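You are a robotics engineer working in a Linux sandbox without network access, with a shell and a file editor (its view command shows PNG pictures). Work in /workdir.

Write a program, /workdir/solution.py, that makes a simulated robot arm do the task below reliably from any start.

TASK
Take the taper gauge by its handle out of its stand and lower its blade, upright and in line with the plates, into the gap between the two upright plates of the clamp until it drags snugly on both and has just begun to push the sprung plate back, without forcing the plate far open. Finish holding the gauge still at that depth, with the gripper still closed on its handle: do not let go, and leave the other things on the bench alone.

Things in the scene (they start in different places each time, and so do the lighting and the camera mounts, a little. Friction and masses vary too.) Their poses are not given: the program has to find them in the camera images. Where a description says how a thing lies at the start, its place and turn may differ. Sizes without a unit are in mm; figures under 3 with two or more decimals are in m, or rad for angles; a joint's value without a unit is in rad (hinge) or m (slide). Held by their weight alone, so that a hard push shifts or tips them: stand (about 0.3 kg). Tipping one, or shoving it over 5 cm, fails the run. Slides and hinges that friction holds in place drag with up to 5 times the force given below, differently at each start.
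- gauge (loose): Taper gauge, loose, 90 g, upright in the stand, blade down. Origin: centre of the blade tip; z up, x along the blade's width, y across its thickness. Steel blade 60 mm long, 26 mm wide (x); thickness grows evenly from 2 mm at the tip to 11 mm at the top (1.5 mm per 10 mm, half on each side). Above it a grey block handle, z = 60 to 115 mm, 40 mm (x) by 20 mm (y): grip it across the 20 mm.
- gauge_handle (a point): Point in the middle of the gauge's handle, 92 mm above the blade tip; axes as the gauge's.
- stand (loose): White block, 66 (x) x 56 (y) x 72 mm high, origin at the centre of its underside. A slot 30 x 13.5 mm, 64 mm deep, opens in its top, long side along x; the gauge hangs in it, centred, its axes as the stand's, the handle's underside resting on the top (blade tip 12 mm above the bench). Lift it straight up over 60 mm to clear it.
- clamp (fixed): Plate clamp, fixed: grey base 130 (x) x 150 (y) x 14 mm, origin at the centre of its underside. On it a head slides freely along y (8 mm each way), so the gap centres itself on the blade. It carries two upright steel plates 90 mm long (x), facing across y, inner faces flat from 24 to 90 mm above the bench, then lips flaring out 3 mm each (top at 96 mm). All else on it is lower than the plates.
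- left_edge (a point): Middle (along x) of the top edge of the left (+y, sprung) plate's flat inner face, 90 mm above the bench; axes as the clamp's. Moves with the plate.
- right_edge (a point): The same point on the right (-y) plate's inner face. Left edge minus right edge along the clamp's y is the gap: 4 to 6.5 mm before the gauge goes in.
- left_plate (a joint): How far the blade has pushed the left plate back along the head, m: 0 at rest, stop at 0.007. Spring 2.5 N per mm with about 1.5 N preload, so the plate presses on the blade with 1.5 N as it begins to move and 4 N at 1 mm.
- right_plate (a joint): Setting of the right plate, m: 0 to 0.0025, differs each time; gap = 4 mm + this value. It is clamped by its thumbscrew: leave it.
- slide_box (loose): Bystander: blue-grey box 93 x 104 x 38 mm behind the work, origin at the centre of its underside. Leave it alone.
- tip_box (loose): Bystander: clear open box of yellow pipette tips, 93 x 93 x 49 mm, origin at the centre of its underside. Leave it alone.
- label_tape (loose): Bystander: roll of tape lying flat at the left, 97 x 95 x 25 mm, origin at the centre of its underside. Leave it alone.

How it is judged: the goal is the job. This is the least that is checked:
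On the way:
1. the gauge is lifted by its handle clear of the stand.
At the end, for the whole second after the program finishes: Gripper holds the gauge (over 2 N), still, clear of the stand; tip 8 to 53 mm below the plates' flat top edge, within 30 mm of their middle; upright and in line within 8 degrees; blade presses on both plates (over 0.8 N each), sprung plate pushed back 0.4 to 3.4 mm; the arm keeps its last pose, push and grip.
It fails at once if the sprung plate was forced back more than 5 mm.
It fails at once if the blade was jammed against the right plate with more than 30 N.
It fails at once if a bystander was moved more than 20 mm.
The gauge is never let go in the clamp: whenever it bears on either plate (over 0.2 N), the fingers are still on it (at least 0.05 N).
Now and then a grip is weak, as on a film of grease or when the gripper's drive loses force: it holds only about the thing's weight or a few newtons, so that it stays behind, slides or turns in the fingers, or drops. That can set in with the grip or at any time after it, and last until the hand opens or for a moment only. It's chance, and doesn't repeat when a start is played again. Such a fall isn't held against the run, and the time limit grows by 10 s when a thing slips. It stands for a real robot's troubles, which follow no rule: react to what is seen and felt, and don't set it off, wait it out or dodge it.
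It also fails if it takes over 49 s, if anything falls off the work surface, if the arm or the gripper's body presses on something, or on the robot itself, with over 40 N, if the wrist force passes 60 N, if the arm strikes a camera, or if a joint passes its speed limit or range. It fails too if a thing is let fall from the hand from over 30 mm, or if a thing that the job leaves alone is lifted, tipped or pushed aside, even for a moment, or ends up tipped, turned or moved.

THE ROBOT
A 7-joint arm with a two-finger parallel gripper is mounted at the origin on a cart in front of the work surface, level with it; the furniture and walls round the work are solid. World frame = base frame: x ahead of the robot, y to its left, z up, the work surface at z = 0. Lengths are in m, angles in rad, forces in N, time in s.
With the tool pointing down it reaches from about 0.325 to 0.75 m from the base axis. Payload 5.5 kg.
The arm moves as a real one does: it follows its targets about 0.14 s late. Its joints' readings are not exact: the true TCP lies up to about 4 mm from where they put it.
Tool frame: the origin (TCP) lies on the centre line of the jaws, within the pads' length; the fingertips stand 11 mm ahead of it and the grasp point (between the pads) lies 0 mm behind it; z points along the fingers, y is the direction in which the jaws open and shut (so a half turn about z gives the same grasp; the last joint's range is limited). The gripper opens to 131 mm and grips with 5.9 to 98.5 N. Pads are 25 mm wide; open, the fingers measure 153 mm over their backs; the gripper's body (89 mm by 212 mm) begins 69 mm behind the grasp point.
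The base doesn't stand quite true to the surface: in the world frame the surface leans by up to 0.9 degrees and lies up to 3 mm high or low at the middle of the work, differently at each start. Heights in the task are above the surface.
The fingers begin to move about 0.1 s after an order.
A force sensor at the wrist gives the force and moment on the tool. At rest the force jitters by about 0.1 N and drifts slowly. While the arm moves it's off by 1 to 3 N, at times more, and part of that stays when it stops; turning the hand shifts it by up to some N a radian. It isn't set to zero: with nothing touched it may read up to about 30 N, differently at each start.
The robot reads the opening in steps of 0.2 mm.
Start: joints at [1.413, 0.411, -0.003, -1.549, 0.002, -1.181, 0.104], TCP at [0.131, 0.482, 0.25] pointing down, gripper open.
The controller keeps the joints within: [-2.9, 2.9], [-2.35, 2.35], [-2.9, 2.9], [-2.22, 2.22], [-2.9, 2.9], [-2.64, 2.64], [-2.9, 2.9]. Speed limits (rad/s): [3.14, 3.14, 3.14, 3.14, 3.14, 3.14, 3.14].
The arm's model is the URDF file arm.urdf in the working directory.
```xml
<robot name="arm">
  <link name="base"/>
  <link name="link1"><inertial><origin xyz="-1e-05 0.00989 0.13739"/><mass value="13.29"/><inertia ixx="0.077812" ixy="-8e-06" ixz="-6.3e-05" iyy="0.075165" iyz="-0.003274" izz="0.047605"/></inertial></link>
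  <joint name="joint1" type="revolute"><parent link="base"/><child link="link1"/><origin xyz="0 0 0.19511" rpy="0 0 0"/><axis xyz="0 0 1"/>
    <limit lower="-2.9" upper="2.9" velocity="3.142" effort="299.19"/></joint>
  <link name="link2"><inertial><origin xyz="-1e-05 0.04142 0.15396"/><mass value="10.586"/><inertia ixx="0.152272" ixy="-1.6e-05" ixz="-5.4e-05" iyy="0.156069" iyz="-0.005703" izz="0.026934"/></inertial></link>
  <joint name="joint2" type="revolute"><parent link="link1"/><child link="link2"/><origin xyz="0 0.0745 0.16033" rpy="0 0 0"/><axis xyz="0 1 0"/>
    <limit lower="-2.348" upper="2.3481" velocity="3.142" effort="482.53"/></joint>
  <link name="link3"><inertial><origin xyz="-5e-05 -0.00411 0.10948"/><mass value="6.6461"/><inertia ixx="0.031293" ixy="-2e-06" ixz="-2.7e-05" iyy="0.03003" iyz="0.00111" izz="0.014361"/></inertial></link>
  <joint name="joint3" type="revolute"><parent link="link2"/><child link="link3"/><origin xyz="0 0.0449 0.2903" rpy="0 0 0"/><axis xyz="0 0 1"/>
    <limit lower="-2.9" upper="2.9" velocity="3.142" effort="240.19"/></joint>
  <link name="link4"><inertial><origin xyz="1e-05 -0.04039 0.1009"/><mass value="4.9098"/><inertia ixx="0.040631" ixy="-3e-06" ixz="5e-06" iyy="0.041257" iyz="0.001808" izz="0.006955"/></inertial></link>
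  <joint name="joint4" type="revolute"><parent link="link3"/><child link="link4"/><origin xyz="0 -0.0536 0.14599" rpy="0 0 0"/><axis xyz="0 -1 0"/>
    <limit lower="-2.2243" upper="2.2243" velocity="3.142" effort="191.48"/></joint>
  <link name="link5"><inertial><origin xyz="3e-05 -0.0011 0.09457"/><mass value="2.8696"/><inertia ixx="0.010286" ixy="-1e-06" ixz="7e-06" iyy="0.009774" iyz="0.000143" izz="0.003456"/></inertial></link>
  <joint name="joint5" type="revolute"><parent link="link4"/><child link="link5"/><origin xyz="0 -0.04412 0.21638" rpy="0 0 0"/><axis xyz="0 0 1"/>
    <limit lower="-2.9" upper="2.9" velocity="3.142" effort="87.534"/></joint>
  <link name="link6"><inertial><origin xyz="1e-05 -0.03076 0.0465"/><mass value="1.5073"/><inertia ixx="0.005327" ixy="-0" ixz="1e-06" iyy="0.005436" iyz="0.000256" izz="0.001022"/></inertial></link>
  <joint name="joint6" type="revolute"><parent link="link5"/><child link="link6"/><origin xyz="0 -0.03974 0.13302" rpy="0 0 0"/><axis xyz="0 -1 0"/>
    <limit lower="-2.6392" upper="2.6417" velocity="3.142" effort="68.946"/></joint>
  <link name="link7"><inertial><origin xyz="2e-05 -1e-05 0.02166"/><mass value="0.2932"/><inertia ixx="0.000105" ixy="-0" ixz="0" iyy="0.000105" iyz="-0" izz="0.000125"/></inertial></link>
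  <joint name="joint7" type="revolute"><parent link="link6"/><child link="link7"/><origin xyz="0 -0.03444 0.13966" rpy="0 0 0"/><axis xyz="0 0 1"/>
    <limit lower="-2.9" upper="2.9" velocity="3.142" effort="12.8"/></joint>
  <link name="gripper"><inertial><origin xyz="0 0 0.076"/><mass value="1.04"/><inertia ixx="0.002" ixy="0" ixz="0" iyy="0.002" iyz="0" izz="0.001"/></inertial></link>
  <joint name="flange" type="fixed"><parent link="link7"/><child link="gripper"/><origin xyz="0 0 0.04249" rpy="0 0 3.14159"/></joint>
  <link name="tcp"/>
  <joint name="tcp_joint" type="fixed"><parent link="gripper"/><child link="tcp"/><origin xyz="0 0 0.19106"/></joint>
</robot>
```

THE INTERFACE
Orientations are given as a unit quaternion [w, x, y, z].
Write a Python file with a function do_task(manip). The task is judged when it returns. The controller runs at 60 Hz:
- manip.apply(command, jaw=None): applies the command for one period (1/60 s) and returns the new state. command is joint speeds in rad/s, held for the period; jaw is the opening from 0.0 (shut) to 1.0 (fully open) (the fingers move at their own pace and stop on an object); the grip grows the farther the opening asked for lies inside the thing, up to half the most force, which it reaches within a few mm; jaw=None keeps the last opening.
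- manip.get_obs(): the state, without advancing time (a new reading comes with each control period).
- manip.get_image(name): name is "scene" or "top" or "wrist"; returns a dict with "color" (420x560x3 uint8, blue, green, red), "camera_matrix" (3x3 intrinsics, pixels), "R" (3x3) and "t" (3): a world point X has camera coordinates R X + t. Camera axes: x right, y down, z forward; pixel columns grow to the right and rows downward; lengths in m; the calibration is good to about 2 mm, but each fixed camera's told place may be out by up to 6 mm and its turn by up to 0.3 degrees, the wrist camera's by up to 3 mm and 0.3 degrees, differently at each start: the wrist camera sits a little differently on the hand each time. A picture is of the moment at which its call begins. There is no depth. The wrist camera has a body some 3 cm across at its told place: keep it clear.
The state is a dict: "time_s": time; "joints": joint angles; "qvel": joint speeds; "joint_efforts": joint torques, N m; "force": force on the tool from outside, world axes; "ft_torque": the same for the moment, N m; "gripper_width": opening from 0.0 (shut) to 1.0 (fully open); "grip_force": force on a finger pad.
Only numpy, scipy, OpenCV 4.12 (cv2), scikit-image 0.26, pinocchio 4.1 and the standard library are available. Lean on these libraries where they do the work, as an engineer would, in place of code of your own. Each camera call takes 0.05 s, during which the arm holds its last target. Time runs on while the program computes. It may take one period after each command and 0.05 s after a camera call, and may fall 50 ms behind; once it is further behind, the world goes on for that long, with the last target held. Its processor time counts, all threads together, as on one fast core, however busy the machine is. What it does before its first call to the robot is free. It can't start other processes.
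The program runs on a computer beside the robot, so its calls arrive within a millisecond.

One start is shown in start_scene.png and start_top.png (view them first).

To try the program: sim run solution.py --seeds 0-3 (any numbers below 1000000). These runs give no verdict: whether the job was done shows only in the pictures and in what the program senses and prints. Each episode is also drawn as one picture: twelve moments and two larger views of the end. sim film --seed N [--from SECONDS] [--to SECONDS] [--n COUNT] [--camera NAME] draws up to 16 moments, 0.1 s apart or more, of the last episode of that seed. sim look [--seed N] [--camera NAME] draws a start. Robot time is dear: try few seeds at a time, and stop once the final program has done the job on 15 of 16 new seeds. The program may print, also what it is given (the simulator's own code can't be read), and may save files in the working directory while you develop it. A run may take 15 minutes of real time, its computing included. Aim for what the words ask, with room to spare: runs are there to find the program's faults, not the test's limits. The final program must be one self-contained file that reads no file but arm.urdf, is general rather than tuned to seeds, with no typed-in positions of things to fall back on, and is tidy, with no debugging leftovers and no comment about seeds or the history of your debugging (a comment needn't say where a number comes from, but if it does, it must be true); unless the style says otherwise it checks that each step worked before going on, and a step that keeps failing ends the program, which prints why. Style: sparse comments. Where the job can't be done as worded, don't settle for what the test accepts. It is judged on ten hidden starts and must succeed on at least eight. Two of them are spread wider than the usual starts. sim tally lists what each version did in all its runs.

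View /workdir/start_scene.png

View /workdir/start_top.png

```bash
cd /workdir; ls -la; sim --help; cat arm.urdf | head -5; nproc; python3 -c "import matplotlib; print(matplotlib.__version__)"
```

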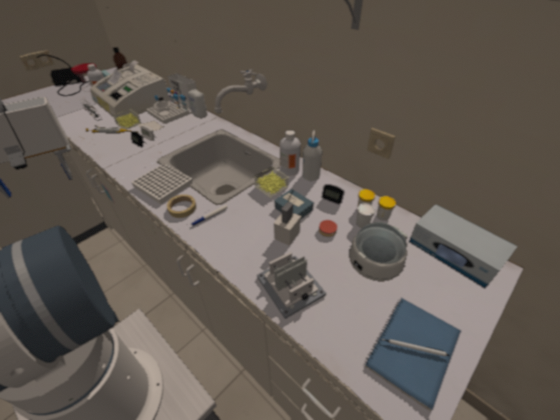

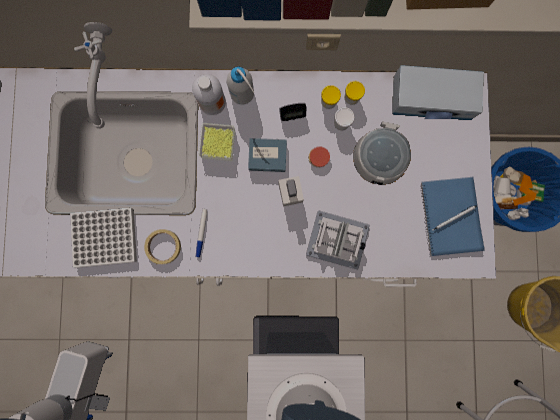

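```text
total 620
drwxr-xr-x  3 agent agent   4096 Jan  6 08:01 .
drwxr-xr-x 23 root  root    4096 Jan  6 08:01 ..
-rw-r--r--  1 agent agent   3505 Jan  1  1970 arm.urdf
drwxr-xr-x  2 agent agent   4096 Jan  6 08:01 pics
-rw-r--r--  1 agent agent 263309 Jan  1  1970 start_scene.png
-rw-r--r--  1 agent agent 348454 Jan  1  1970 start_top.png
usage: sim [-h] {run,look,film,tally} ...

positional arguments:
  {run,look,film,tally}

options:
  -h, --help            show this help message and exit
<robot name="arm">
  <link name="base"/>
  <link name="link1"><inertial><origin xyz="-1e-05 0.00989 0.13739"/><mass value="13.29"/><inertia ixx="0.077812" ixy="-8e-06" ixz="-6.3e-05" iyy="0.075165" iyz="-0.003274" izz="0.047605"/></inertial></link>
  <joint name="joint1" type="revolute"><parent link="base"/><child link="link1"/><origin xyz="0 0 0.19511" rpy="0 0 0"/><axis xyz="0 0 1"/>
    <limit lower="-2.9" upper="2.9" velocity="3.142" effort="299.19"/></joint>
4
Traceback (most recent call last):
  File "<string>", line 1, in <module>
    import matplotlib; print(matplotlib.__version__)
    ^^^^^^^^^^^^^^^^^
ModuleNotFoundError: No module named 'matplotlib'
```

```bash
cd /workdir; for c in run look film tally; do sim $c --help; done; ls pics; python3 -c "
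import cv2
a=cv2.imread('start_top.png');cv2.imwrite('/tmp/a.png',cv2.resize(a[130:290,230:400],None,fx=6,fy=6,interpolation=cv2.INTER_CUBIC))
a=cv2.imread('start_scene.png');cv2.imwrite('/tmp/b.png',cv2.resize(a[180:330,230:360],None,fx=6,fy=6,interpolation=cv2.INTER_CUBIC))"
```

View /tmp/a.png

View /tmp/b.png

```text
usage: sim run [-h] [--seeds SEEDS] [--film] program

positional arguments:
  program

options:
  -h, --help     show this help message and exit
  --seeds SEEDS
  --film
usage: sim look [-h] [--seed SEED] [--camera CAMERA]

options:
  -h, --help       show this help message and exit
  --seed SEED
  --camera CAMERA
usage: sim film [-h] [--seed SEED] [--from START] [--to STOP] [--n N]
                [--camera CAMERA]

options:
  -h, --help       show this help message and exit
  --seed SEED
  --from START
  --to STOP
  --n N
  --camera CAMERA
usage: sim tally [-h] [program]

positional arguments:
  program

options:
  -h, --help  show this help message and exit
```

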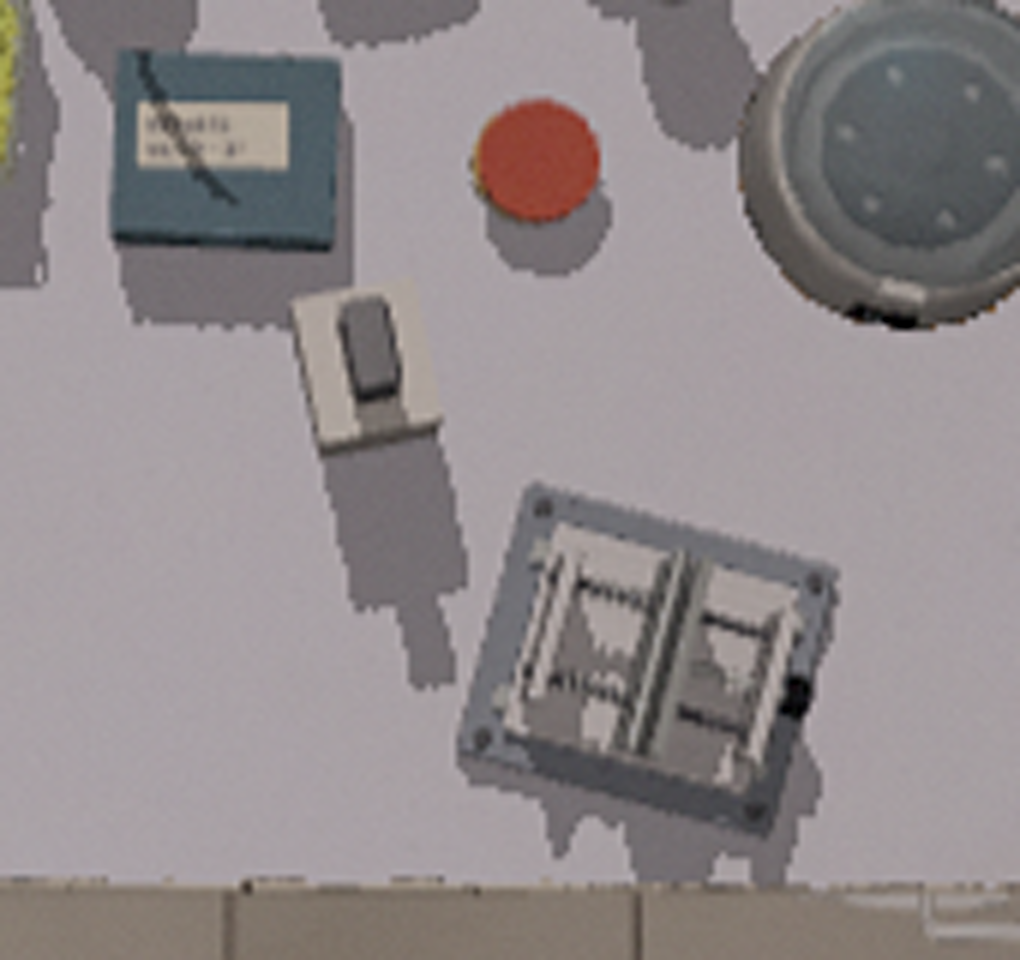

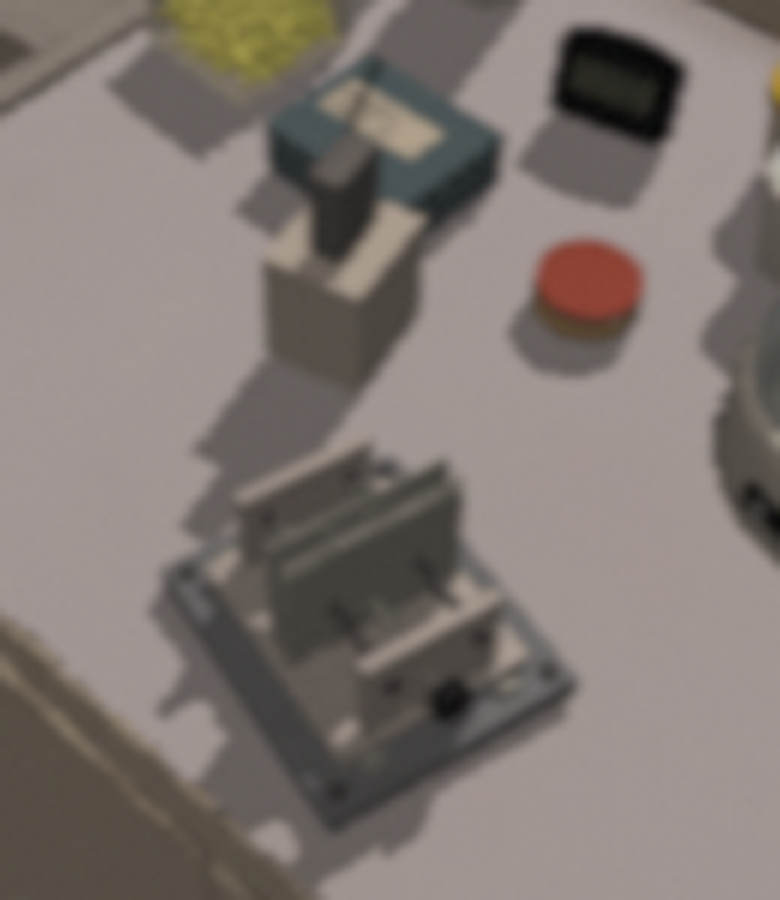

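```bash
cd /workdir; for s in 1 2 3 4 5 6 7 8; do sim look --seed $s --camera top; done; sim look --seed 1 --camera wrist; ls pics
```

```text
picture: /workdir/pics/look_1.png
picture: /workdir/pics/look_2.png
picture: /workdir/pics/look_3.png
picture: /workdir/pics/look_4.png
picture: /workdir/pics/look_5.png
picture: /workdir/pics/look_6.png
picture: /workdir/pics/look_7.png
picture: /workdir/pics/look_8.png
picture: /workdir/pics/look_9.png
look_1.png
look_2.png
look_3.png
look_4.png
look_5.png
look_6.png
look_7.png
look_8.png
look_9.png
```

```bash
cd /workdir; python3 -c "
import cv2,numpy as np
I=[cv2.imread(f'pics/look_{i}.png') for i in range(1,10)]
print([i.shape for i in I])
I=[cv2.resize(i,(560,420)) for i in I]
cv2.imwrite('/tmp/a.png',np.vstack([np.hstack(I[i:i+3]) for i in (0,3,6)]))"
```

View /tmp/a.png

```text
[(420, 560, 3), (420, 560, 3), (420, 560, 3), (420, 560, 3), (420, 560, 3), (420, 560, 3), (420, 560, 3), (420, 560, 3), (420, 560, 3)]
```

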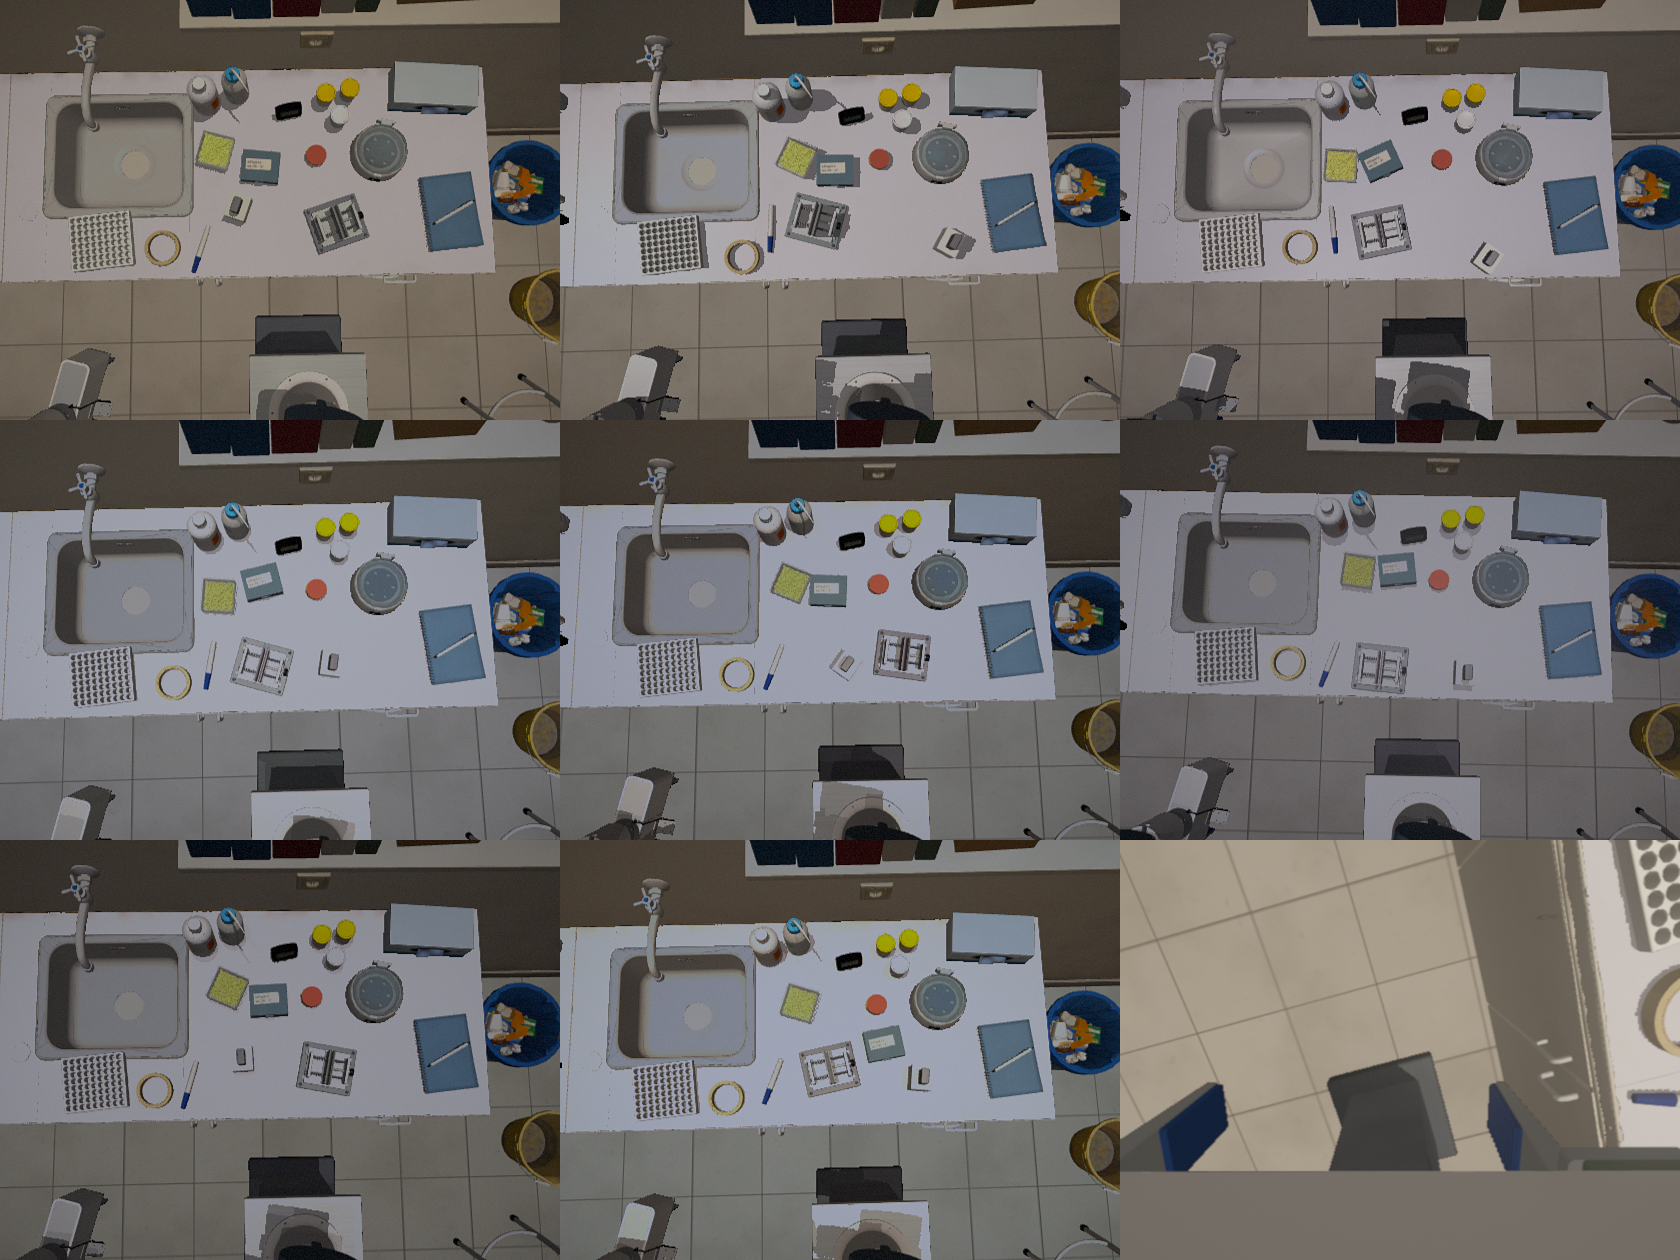

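```bash
cd /workdir; mkdir -p dev data; cat > dev/probe.py <<'E'
import numpy as np, pickle, pinocchio as pin, time, glob
def do_task(m):
    o=m.get_obs(); print(o)
    D={n:m.get_image(n) for n in ("top","scene","wrist")}
    D['obs']=o
    md=pin.buildModelFromUrdf('arm.urdf');d=md.createData();pin.framesForwardKinematics(md,d,np.array(o['joints']))
    T=d.oMf[md.getFrameId('tcp')]; print(T)
    np.set_printoptions(precision=4,suppress=True)
    for n in ("top","scene","wrist"):
        c=D[n];R=np.array(c['R']);t=np.array(c['t']);print(n,c['camera_matrix'],R,-R.T@t)
    print(T.rotation.T@R.T, T.rotation.T@(-R.T@t-T.translation))
    k=len(glob.glob('data/start_*'))
    pickle.dump(D,open(f'data/start_{k}.pkl','wb'))
E
sim run dev/probe.py --seeds 0-1; ls data pics
```

```text
seed 0: ran (1.45 s)
  peaks (forces smoothed over 0.04 s; joint_speed as a share of its limit): {'wrist_N': 0.34, 'joint_speed': 0.0}
  printed:
    {'time_s': 0.0, 'joints': array([ 1.41264631,  0.41824953, -0.00203257, -1.54928076,  0.00276827,
           -1.18104922,  0.10390064]), 'qvel': array([-1.70551666e-03, -1.79556039e-03, -2.65551822e-03, -4.16512974e-04,
            9.70781111e-04,  2.66758595e-03,  9.74537804e-05]), 'joint_efforts': array([-1.40540115e-01, -5.81023125e+01, -5.13274906e+00,  2.97225793e+01,
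           -1.89834058e+00, -7.78510236e-02,  1.42357403e-02]), 'force': array([  4.94713761,   9.58232528, -16.05511015]), 'ft_torque': array([ 0.24926911, -0.30359887, -0.10719027]), 'grip_force': 0.0, 'gripper_width': 1.0006254767353164}
      R =
        0.261869     0.965099   -0.0028258
        0.965077    -0.261883  -0.00661899
     -0.00712801 -0.000993807    -0.999974
      p = 0.130089 0.481988 0.245864
    
    top [[495.97     0.     283.5897]
     [  0.     495.97   200.7952]
     [  0.       0.       1.    ]] [[ 0.0026 -1.     -0.0063]
     [-0.9909 -0.0018 -0.1347]
     [ 0.1346  0.0066 -0.9909]] [0.4148 0.072  1.394 ]
    scene [[314.9814   0.     278.0862]
     [  0.     314.9814 212.4894]
     [  0.       0.       1.    ]] [[ 0.6778 -0.7346 -0.0316]
     [-0.5181 -0.4467 -0.7294]
     [ 0.5217  0.5107 -0.6834]] [ 0.0882 -0.4159  0.7136]
    wrist [[392.4659   0.     286.1826]
     [  0.     392.4659 202.61  ]
     [  0.       0.       1.    ]] [[ 0.9651 -0.2621 -0.0009]
     [-0.2516 -0.9275  0.2765]
     [-0.0733 -0.2666 -0.961 ]] [0.1742 0.5547 0.415 ]
    [[-0.0002 -0.963  -0.2696]
     [ 1.     -0.0002  0.    ]
     [-0.0001 -0.2696  0.963 ]] [ 0.0805  0.0234 -0.1697]
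seed 1: ran (1.45 s)
  peaks (forces smoothed over 0.04 s; joint_speed as a share of its limit): {'wrist_N': 0.13, 'joint_speed': 0.0}
  printed:
    {'time_s': 0.0, 'joints': array([ 1.41279041,  0.41148235, -0.00206106, -1.55584176,  0.00277076,
           -1.18106642,  0.10389901]), 'qvel': array([-0.00114354, -0.00071619,  0.00234432,  0.00189751,  0.00158452,
            0.00137898,  0.00057099]), 'joint_efforts': array([-7.77726656e-01, -8.36069004e+01, -5.18054048e+00,  2.19774918e+01,
           -1.93093441e+00, -2.93929363e-02,  1.41054248e-02]), 'force': array([ 1.44739102, -9.08240153, -4.13860514]), 'ft_torque': array([-0.10101009,  0.01700492, -0.09672033]), 'grip_force': 0.0, 'gripper_width': 1.0006254767353164}
      R =
        0.26176    0.965129 -0.00279843
       0.965108   -0.261773 -0.00643217
    -0.00694043  -0.0010171   -0.999975
      p = 0.129618 0.479429 0.247119
    
    top [[495.97     0.     283.5897]
     [  0.     495.97   200.7952]
     [  0.       0.       1.    ]] [[-0.0191 -0.9998  0.0056]
     [-0.995   0.0185 -0.0982]
     [ 0.0981 -0.0075 -0.9951]] [0.4314 0.074  1.3885]
    scene [[314.9814   0.     278.0862]
     [  0.     314.9814 212.4894]
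     [  0.       0.       1.    ]] [[ 0.6832 -0.7302 -0.0112]
     [-0.5074 -0.4636 -0.7264]
     [ 0.5252  0.5019 -0.6872]] [ 0.1132 -0.391   0.7236]
    wrist [[392.4659   0.     286.1826]
     [  0.     392.4659 202.61  ]
     [  0.       0.       1.    ]] [[ 0.9651 -0.2619 -0.001 ]
     [-0.2514 -0.9276  0.2764]
     [-0.0733 -0.2665 -0.961 ]] [0.1737 0.5521 0.4162]
    [[-0.0001 -0.9629 -0.2698]
     [ 1.     -0.0001  0.    ]
     [-0.0001 -0.2698  0.9629]] [ 0.0805  0.0233 -0.1696]
2 run
data:
start_0.pkl
start_1.pkl

pics:
look_1.png
look_2.png
look_3.png
look_4.png
look_5.png
look_6.png
look_7.png
look_8.png
look_9.png
```

```bash
cd /workdir; cat > dev/arm.py <<'E'
import numpy as np, pinocchio as pin, cv2, pickle
DT=1/60
def down(yaw):
    c,s=np.cos(yaw),np.sin(yaw)
    return np.array([[c,s,0],[s,-c,0],[0,0,-1.]])
class Arm:
    def __init__(s,m):
        s.model=pin.buildModelFromUrdf('arm.urdf');s.data=s.model.createData();s.f=s.model.getFrameId('tcp')
        s.m=m;s.obs=m.get_obs();s.q=np.array(s.obs['joints']);s.jaw=1.0;s.log=[]
    def fk(s,q):
        pin.framesForwardKinematics(s.model,s.data,q);return s.data.oMf[s.f].copy()
    def ik(s,T,q,n=30):
        q=q.copy();W=np.array([1,1,.1,1,1,1,1])
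        for _ in range(n):
            C=s.fk(q);e=np.r_[T.translation-C.translation,pin.log3(T.rotation@C.rotation.T)]
            if np.abs(e).max()<1e-6:break
            J=pin.computeFrameJacobian(s.model,s.data,q,s.f,pin.LOCAL_WORLD_ALIGNED)
            d=W*(J.T@np.linalg.solve((J*W)@J.T+1e-6*np.eye(6),e));q+=d*min(1,.3/np.abs(d).max())
        return q
    def step(s,q=None):
        v=np.zeros(7) if q is None else (q-s.q)/DT
        s.obs=s.m.apply(v,s.jaw);s.q=s.q+v*DT
        o=s.obs;s.log.append(np.r_[o['time_s'],s.fk(s.q).translation,s.fk(np.array(o['joints'])).translation,o['force'],o['ft_torque'],o['gripper_width'],o['grip_force']])
    def wait(s,t):
        for _ in range(round(t/DT)):s.step()
    def movej(s,p,yaw,T):
        q0=s.q.copy();g=q0.copy();g[0]=np.arctan2(p[1],p[0])-.1;g[6]=g[0]-yaw
        q1=s.ik(pin.SE3(down(yaw),np.array(p)),g);n=round(T/DT)
        for i in range(1,n+1):
            u=i/n;s.step(q0+(q1-q0)*u**3*(10-15*u+6*u*u))
    def movel(s,p,yaw,T):
        A=s.fk(s.q);w=pin.log3(down(yaw)@A.rotation.T);n=round(T/DT)
        for i in range(1,n+1):
            u=i/n;u=u**3*(10-15*u+6*u*u)
            s.step(s.ik(pin.SE3(pin.exp3(w*u)@A.rotation,A.translation+(np.array(p)-A.translation)*u),s.q))
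    def snap(s,n='wrist'):
        o=s.m.get_obs();c=dict(s.m.get_image(n));c['tcp']=s.fk(np.array(o['joints'])).homogeneous;c['obs']=o;return c
def back(c,uv,z):
    R=np.array(c['R']);o=-R.T@c['t'];d=R.T@np.linalg.solve(c['camera_matrix'],np.r_[uv,1.]);return o+d*(z-o[2])/d[2]
E
cat dev/arm.py > dev/p2.py; cat >> dev/p2.py <<'E'
def do_task(m):
    a=Arm(m);top=a.snap('top');S=[top,a.snap()]
    g=back(top,(291.5,188),.127);c=back(top,(340,239.5),.09);print(g,c)
    def go(p,yaw,T,j=False):
        (a.movej if j else a.movel)(p,yaw,T);a.wait(.5);S.append(a.snap());print(a.fk(a.q).translation-S[-1]['tcp'][:3,3],a.obs['force'],a.q.round(2))
    yc=-.28;yg=.2
    go([c[0],c[1],.25],yc,2.5,True)
    go([c[0],c[1],.17],yc,1)
    go([c[0]-.04,c[1]+.01,.13],yc,1)
    go([c[0]-.04,c[1]+.08,.17],yc,1)
    go([c[0]+.05,c[1],.17],yc,1)
    go([g[0],g[1],.25],yg,1.5)
    go([g[0],g[1],.17],yg,1)
    a.jaw=.4
    go([g[0]-.03,g[1],.17],yg,1)
    pickle.dump((S,np.array(a.log)),open('data/p2.pkl','wb'))
    cv2.imwrite('data/p2.png',np.vstack([np.hstack([s['color'] for s in S[i:i+3]]) for i in (1,4,7)]))
E
sim run dev/p2.py --seeds 0
```

View /workdir/data/p2.png

```text
seed 0: ran (15.8 s)
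  peaks (forces smoothed over 0.04 s; joint_speed as a share of its limit): {'wrist_N': 1.32, 'joint_speed': 0.34}
  printed:
    [0.62039428 0.06001529 0.127     ] [ 0.48976106 -0.06764035  0.09      ]
    [-0.00063198  0.00092187 -0.00365691] [  6.88066993   7.64088527 -15.88692305] [-0.03  0.4   0.   -1.57 -0.   -1.18  0.25]
    [-0.00135642  0.00158614 -0.00381525] [  6.640146     7.44470223 -15.89029958] [-0.03  0.49  0.   -1.69 -0.   -0.97  0.25]
    [-0.00155176  0.00113447 -0.00333912] [  6.66672612   7.48652834 -15.88098073] [-0.01  0.47 -0.01 -1.86  0.   -0.81  0.26]
    [-0.00111861  0.00132544 -0.00306475] [  6.51938802   7.52588702 -15.90301858] [ 0.15  0.4  -0.   -1.83  0.   -0.91  0.42]
    [-0.00115263  0.00083858 -0.00415388] [  6.4372079    7.2051765  -15.82294695] [-0.03  0.58  0.01 -1.52 -0.01 -1.04  0.26]
    [-0.00078245  0.00158917 -0.00461428] [  6.3509058    8.11670908 -16.10189009] [ 0.15  0.68  0.05 -1.1  -0.03 -1.37  0.  ]
    [-0.00155195  0.00089113 -0.00485061] [  6.66929145   8.43345662 -15.80765166] [ 0.16  0.73  0.05 -1.23 -0.03 -1.18  0.  ]
    [-0.00140036  0.00110767 -0.00414443] [  6.4285958    8.34687938 -15.84807129] [ 0.17  0.67  0.04 -1.35 -0.03 -1.12  0.01]
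seed 0 drawn, picture: /workdir/pics/film_3_0.png
1 run
```

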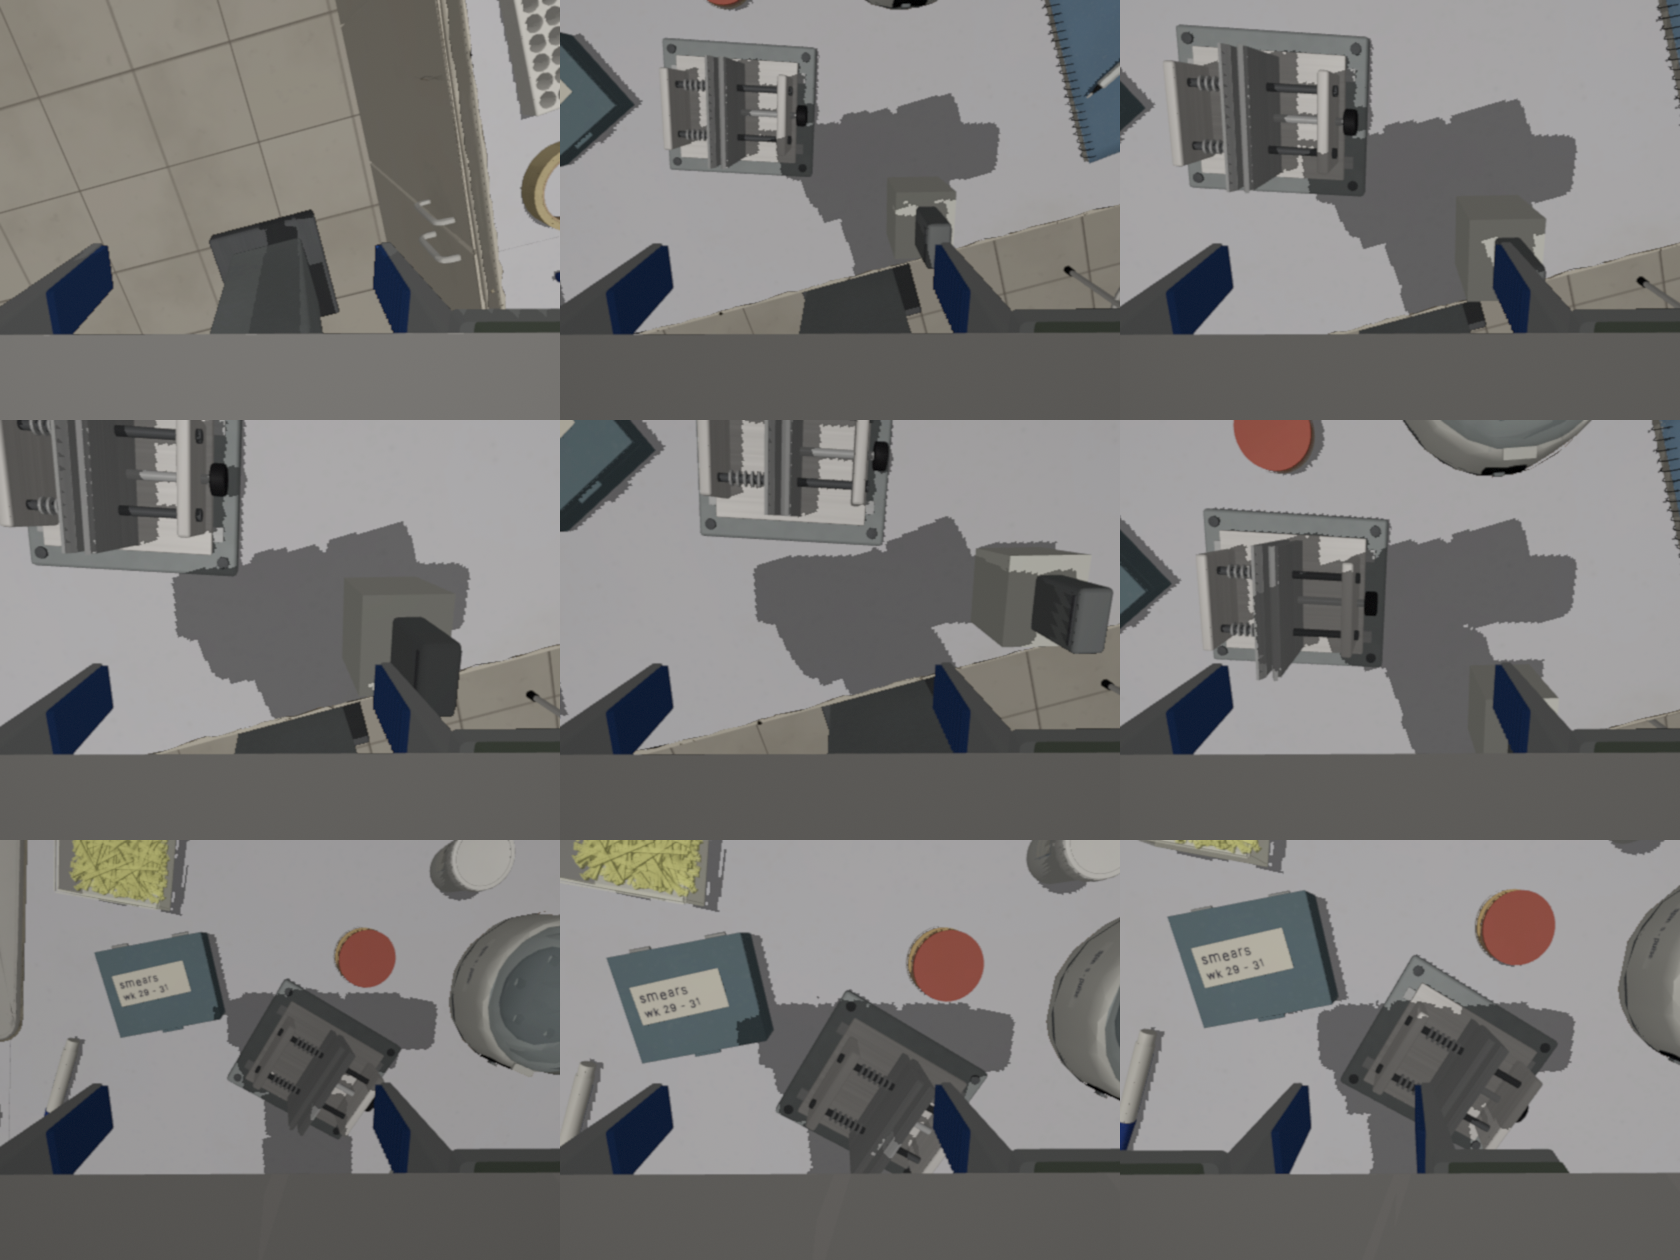

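```bash
cd /workdir; python3 -c "
import cv2,numpy as np,pickle
np.set_printoptions(precision=4,suppress=True,linewidth=200)
S,L=pickle.load(open('data/p2.pkl','rb'))
z=lambda a,f:cv2.convertScaleAbs(cv2.resize(a,None,fx=f,fy=f,interpolation=cv2.INTER_CUBIC),alpha=1.5)
cv2.imwrite('/tmp/a.png',np.vstack([np.hstack([z(S[3]['color'][10:210,30:270],3.5),z(S[6]['color'][70:270,50:290],3.5)]),np.hstack([z(S[5]['color'][0:200,110:350],3.5),z(S[5]['color'][80:280,320:560],3.5)])]))
print(np.c_[L[:240:6,0],1000*(L[:240:6,4:7]-L[:240:6,1:4]),L[:240:6,7:]])
"
```

View /tmp/a.png

View /workdir/pics/film_3_0.png

```text
[[  0.1167   0.0822   0.001    0.0543   5.1372   9.5244 -15.8574   0.245   -0.3191  -0.1102   1.0006   0.    ]
 [  0.2167  -0.5394   0.2053   0.0935   5.0391   9.6705 -15.8058   0.2626  -0.3298  -0.108    1.0006   0.    ]
 [  0.3167  -3.899    1.126    0.021    4.9275   9.4395 -15.8375   0.2579  -0.3044  -0.0977   1.0006   0.    ]
 [  0.4167  -9.706    2.9431   0.0095   3.772    9.7893 -15.8795   0.272   -0.2561  -0.0973   1.0006   0.    ]
 [  0.5167 -15.9771   5.4021   0.8533   4.3756  10.2149 -16.4829   0.281   -0.2462  -0.1031   1.0006   0.    ]
 [  0.6167 -22.9374   8.7949   2.0928   3.3762  10.4277 -16.4804   0.2541  -0.2354  -0.0997   1.0006   0.    ]
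 [  0.7167 -30.1066  13.2244   2.8221   3.2658   8.9983 -15.8003   0.2896  -0.2475  -0.1081   1.0006   0.    ]
 [  0.8167 -37.1122  18.8709   2.9614   2.2942  10.0118 -15.0916   0.2799  -0.2429  -0.1005   1.0006   0.    ]
 [  0.9167 -42.7497  25.6991   3.1306   4.1655   9.2523 -17.9964   0.2706  -0.2543  -0.0957   1.0006   0.    ]
 [  1.0167 -46.3796  33.4793   3.3906   7.0287  10.7412 -16.1709   0.2659  -0.2621  -0.116    1.0006   0.    ]
 [  1.1167 -47.5687  41.712    3.6993   4.3258  11.2456 -15.7435   0.2558  -0.2849  -0.1007   1.0006   0.    ]
 [  1.2167 -46.1063  49.7267   4.0557   7.7227  10.8707 -17.4597   0.2468  -0.3105  -0.0892   1.0006   0.    ]
 [  1.3167 -42.2987  56.4108   4.2333   3.7043   9.7076 -16.7953   0.2334  -0.3014  -0.0898   1.0006   0.    ]
 [  1.4167 -36.5088  61.0315   4.1986   5.6295   9.3034 -18.0026   0.1941  -0.2986  -0.0774   1.0006   0.    ]
 [  1.5167 -29.2388  63.7586   4.2224   8.2539  11.2401 -16.5188   0.165   -0.3099  -0.0773   1.0006   0.    ]
 [  1.6167 -21.4582  63.7558   4.2657   6.4603  10.719  -14.5775   0.1154  -0.3395  -0.0708   1.0006   0.    ]
 [  1.7167 -13.9037  61.1619   4.3199   8.0682  10.7118 -16.051    0.1089  -0.3086  -0.0573   1.0006   0.    ]
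 [  1.8167  -7.2803  56.1833   4.3849   6.6116   8.5216 -17.2441   0.0729  -0.2775  -0.0395   1.0006   0.    ]
 [  1.9167  -2.0752  49.281    4.4584   8.7847   7.3085 -15.0365   0.0498  -0.2476  -0.0462   1.0006   0.    ]
 [  2.0167   1.4919  41.0236   4.536    7.3224   6.67   -15.6551   0.0223  -0.2134  -0.0256   1.0006   0.    ]
 [  2.1167   3.4662  32.0374   4.6165   5.9748   6.4192 -14.414    0.0176  -0.182   -0.0372   1.0006   0.    ]
 [  2.2167   4.116   22.9524   4.693    5.3197   5.6621 -15.3709   0.0124  -0.1899  -0.0215   1.0006   0.    ]
 [  2.3167   3.8524  14.363    4.7656   6.0343   8.1451 -14.0507   0.0131  -0.1582  -0.0194   1.0006   0.    ]
 [  2.4167   3.0754   6.8297   4.745    6.9467   6.8791 -15.694    0.0184  -0.1601  -0.0073   1.0006   0.    ]
 [  2.5167   1.6252   1.5489   4.3489   5.9507   6.4371 -16.2188   0.0316  -0.1312  -0.0183   1.0006   0.    ]
 [  2.6167   1.0633  -0.4481   4.078    6.628    7.1756 -15.9603   0.0859  -0.1447  -0.0235   1.0006   0.    ]
 [  2.7167   0.9623  -0.4826   3.9147   6.7212   7.6757 -16.0813   0.0969  -0.146   -0.0242   1.0006   0.    ]
 [  2.8167   0.855   -0.4299   3.8157   6.7428   7.4454 -15.9995   0.1173  -0.1572  -0.0021   1.0006   0.    ]
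 [  2.9167   0.7505  -0.5751   3.7388   6.8229   7.4602 -15.993    0.0977  -0.1453  -0.0189   1.0006   0.    ]
 [  3.0167   0.6742  -0.7792   3.6852   6.5559   7.1522 -15.7345   0.1092  -0.158   -0.0112   1.0006   0.    ]
 [  3.1667   0.6096  -1.004    3.6457   6.6455   7.4311 -16.1306   0.1045  -0.1636  -0.0141   1.0006   0.    ]
 [  3.2667   0.6098  -1.0872   4.6742   6.8282   7.4428 -15.8062   0.1031  -0.1611   0.0034   1.0006   0.    ]
 [  3.3667   0.8524  -1.1458   8.8735   6.5644   7.0053 -15.6962   0.099   -0.1576  -0.01     1.0006   0.    ]
 [  3.4667   1.4119  -1.1496  15.9492   6.4133   7.5281 -15.482    0.1104  -0.1356  -0.007    1.0006   0.    ]
 [  3.5667   2.1923  -1.1948  22.5591   6.7935   6.2248 -14.8733   0.1016  -0.1521  -0.0028   1.0006   0.    ]
 [  3.6667   1.6701  -1.1262  24.137    6.0896   7.1731 -15.9713   0.1057  -0.1447  -0.0089   1.0006   0.    ]
 [  3.7667   1.4888  -1.0541  23.7983   6.79     6.8963 -15.3889   0.086   -0.1598   0.001    1.0006   0.    ]
 [  3.8667   1.521   -1.0105  21.1544   7.3296   7.6748 -16.4353   0.1047  -0.1342  -0.0082   1.0006   0.    ]
 [  3.9667   1.3864  -0.9641  16.1452   6.3006   7.3371 -16.7037   0.1072  -0.1391  -0.0079   1.0006   0.    ]
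 [  4.0667   1.2959  -0.9249  10.1663   6.6129   7.022  -15.5088   0.1078  -0.1543  -0.0163   1.0006   0.    ]]
```

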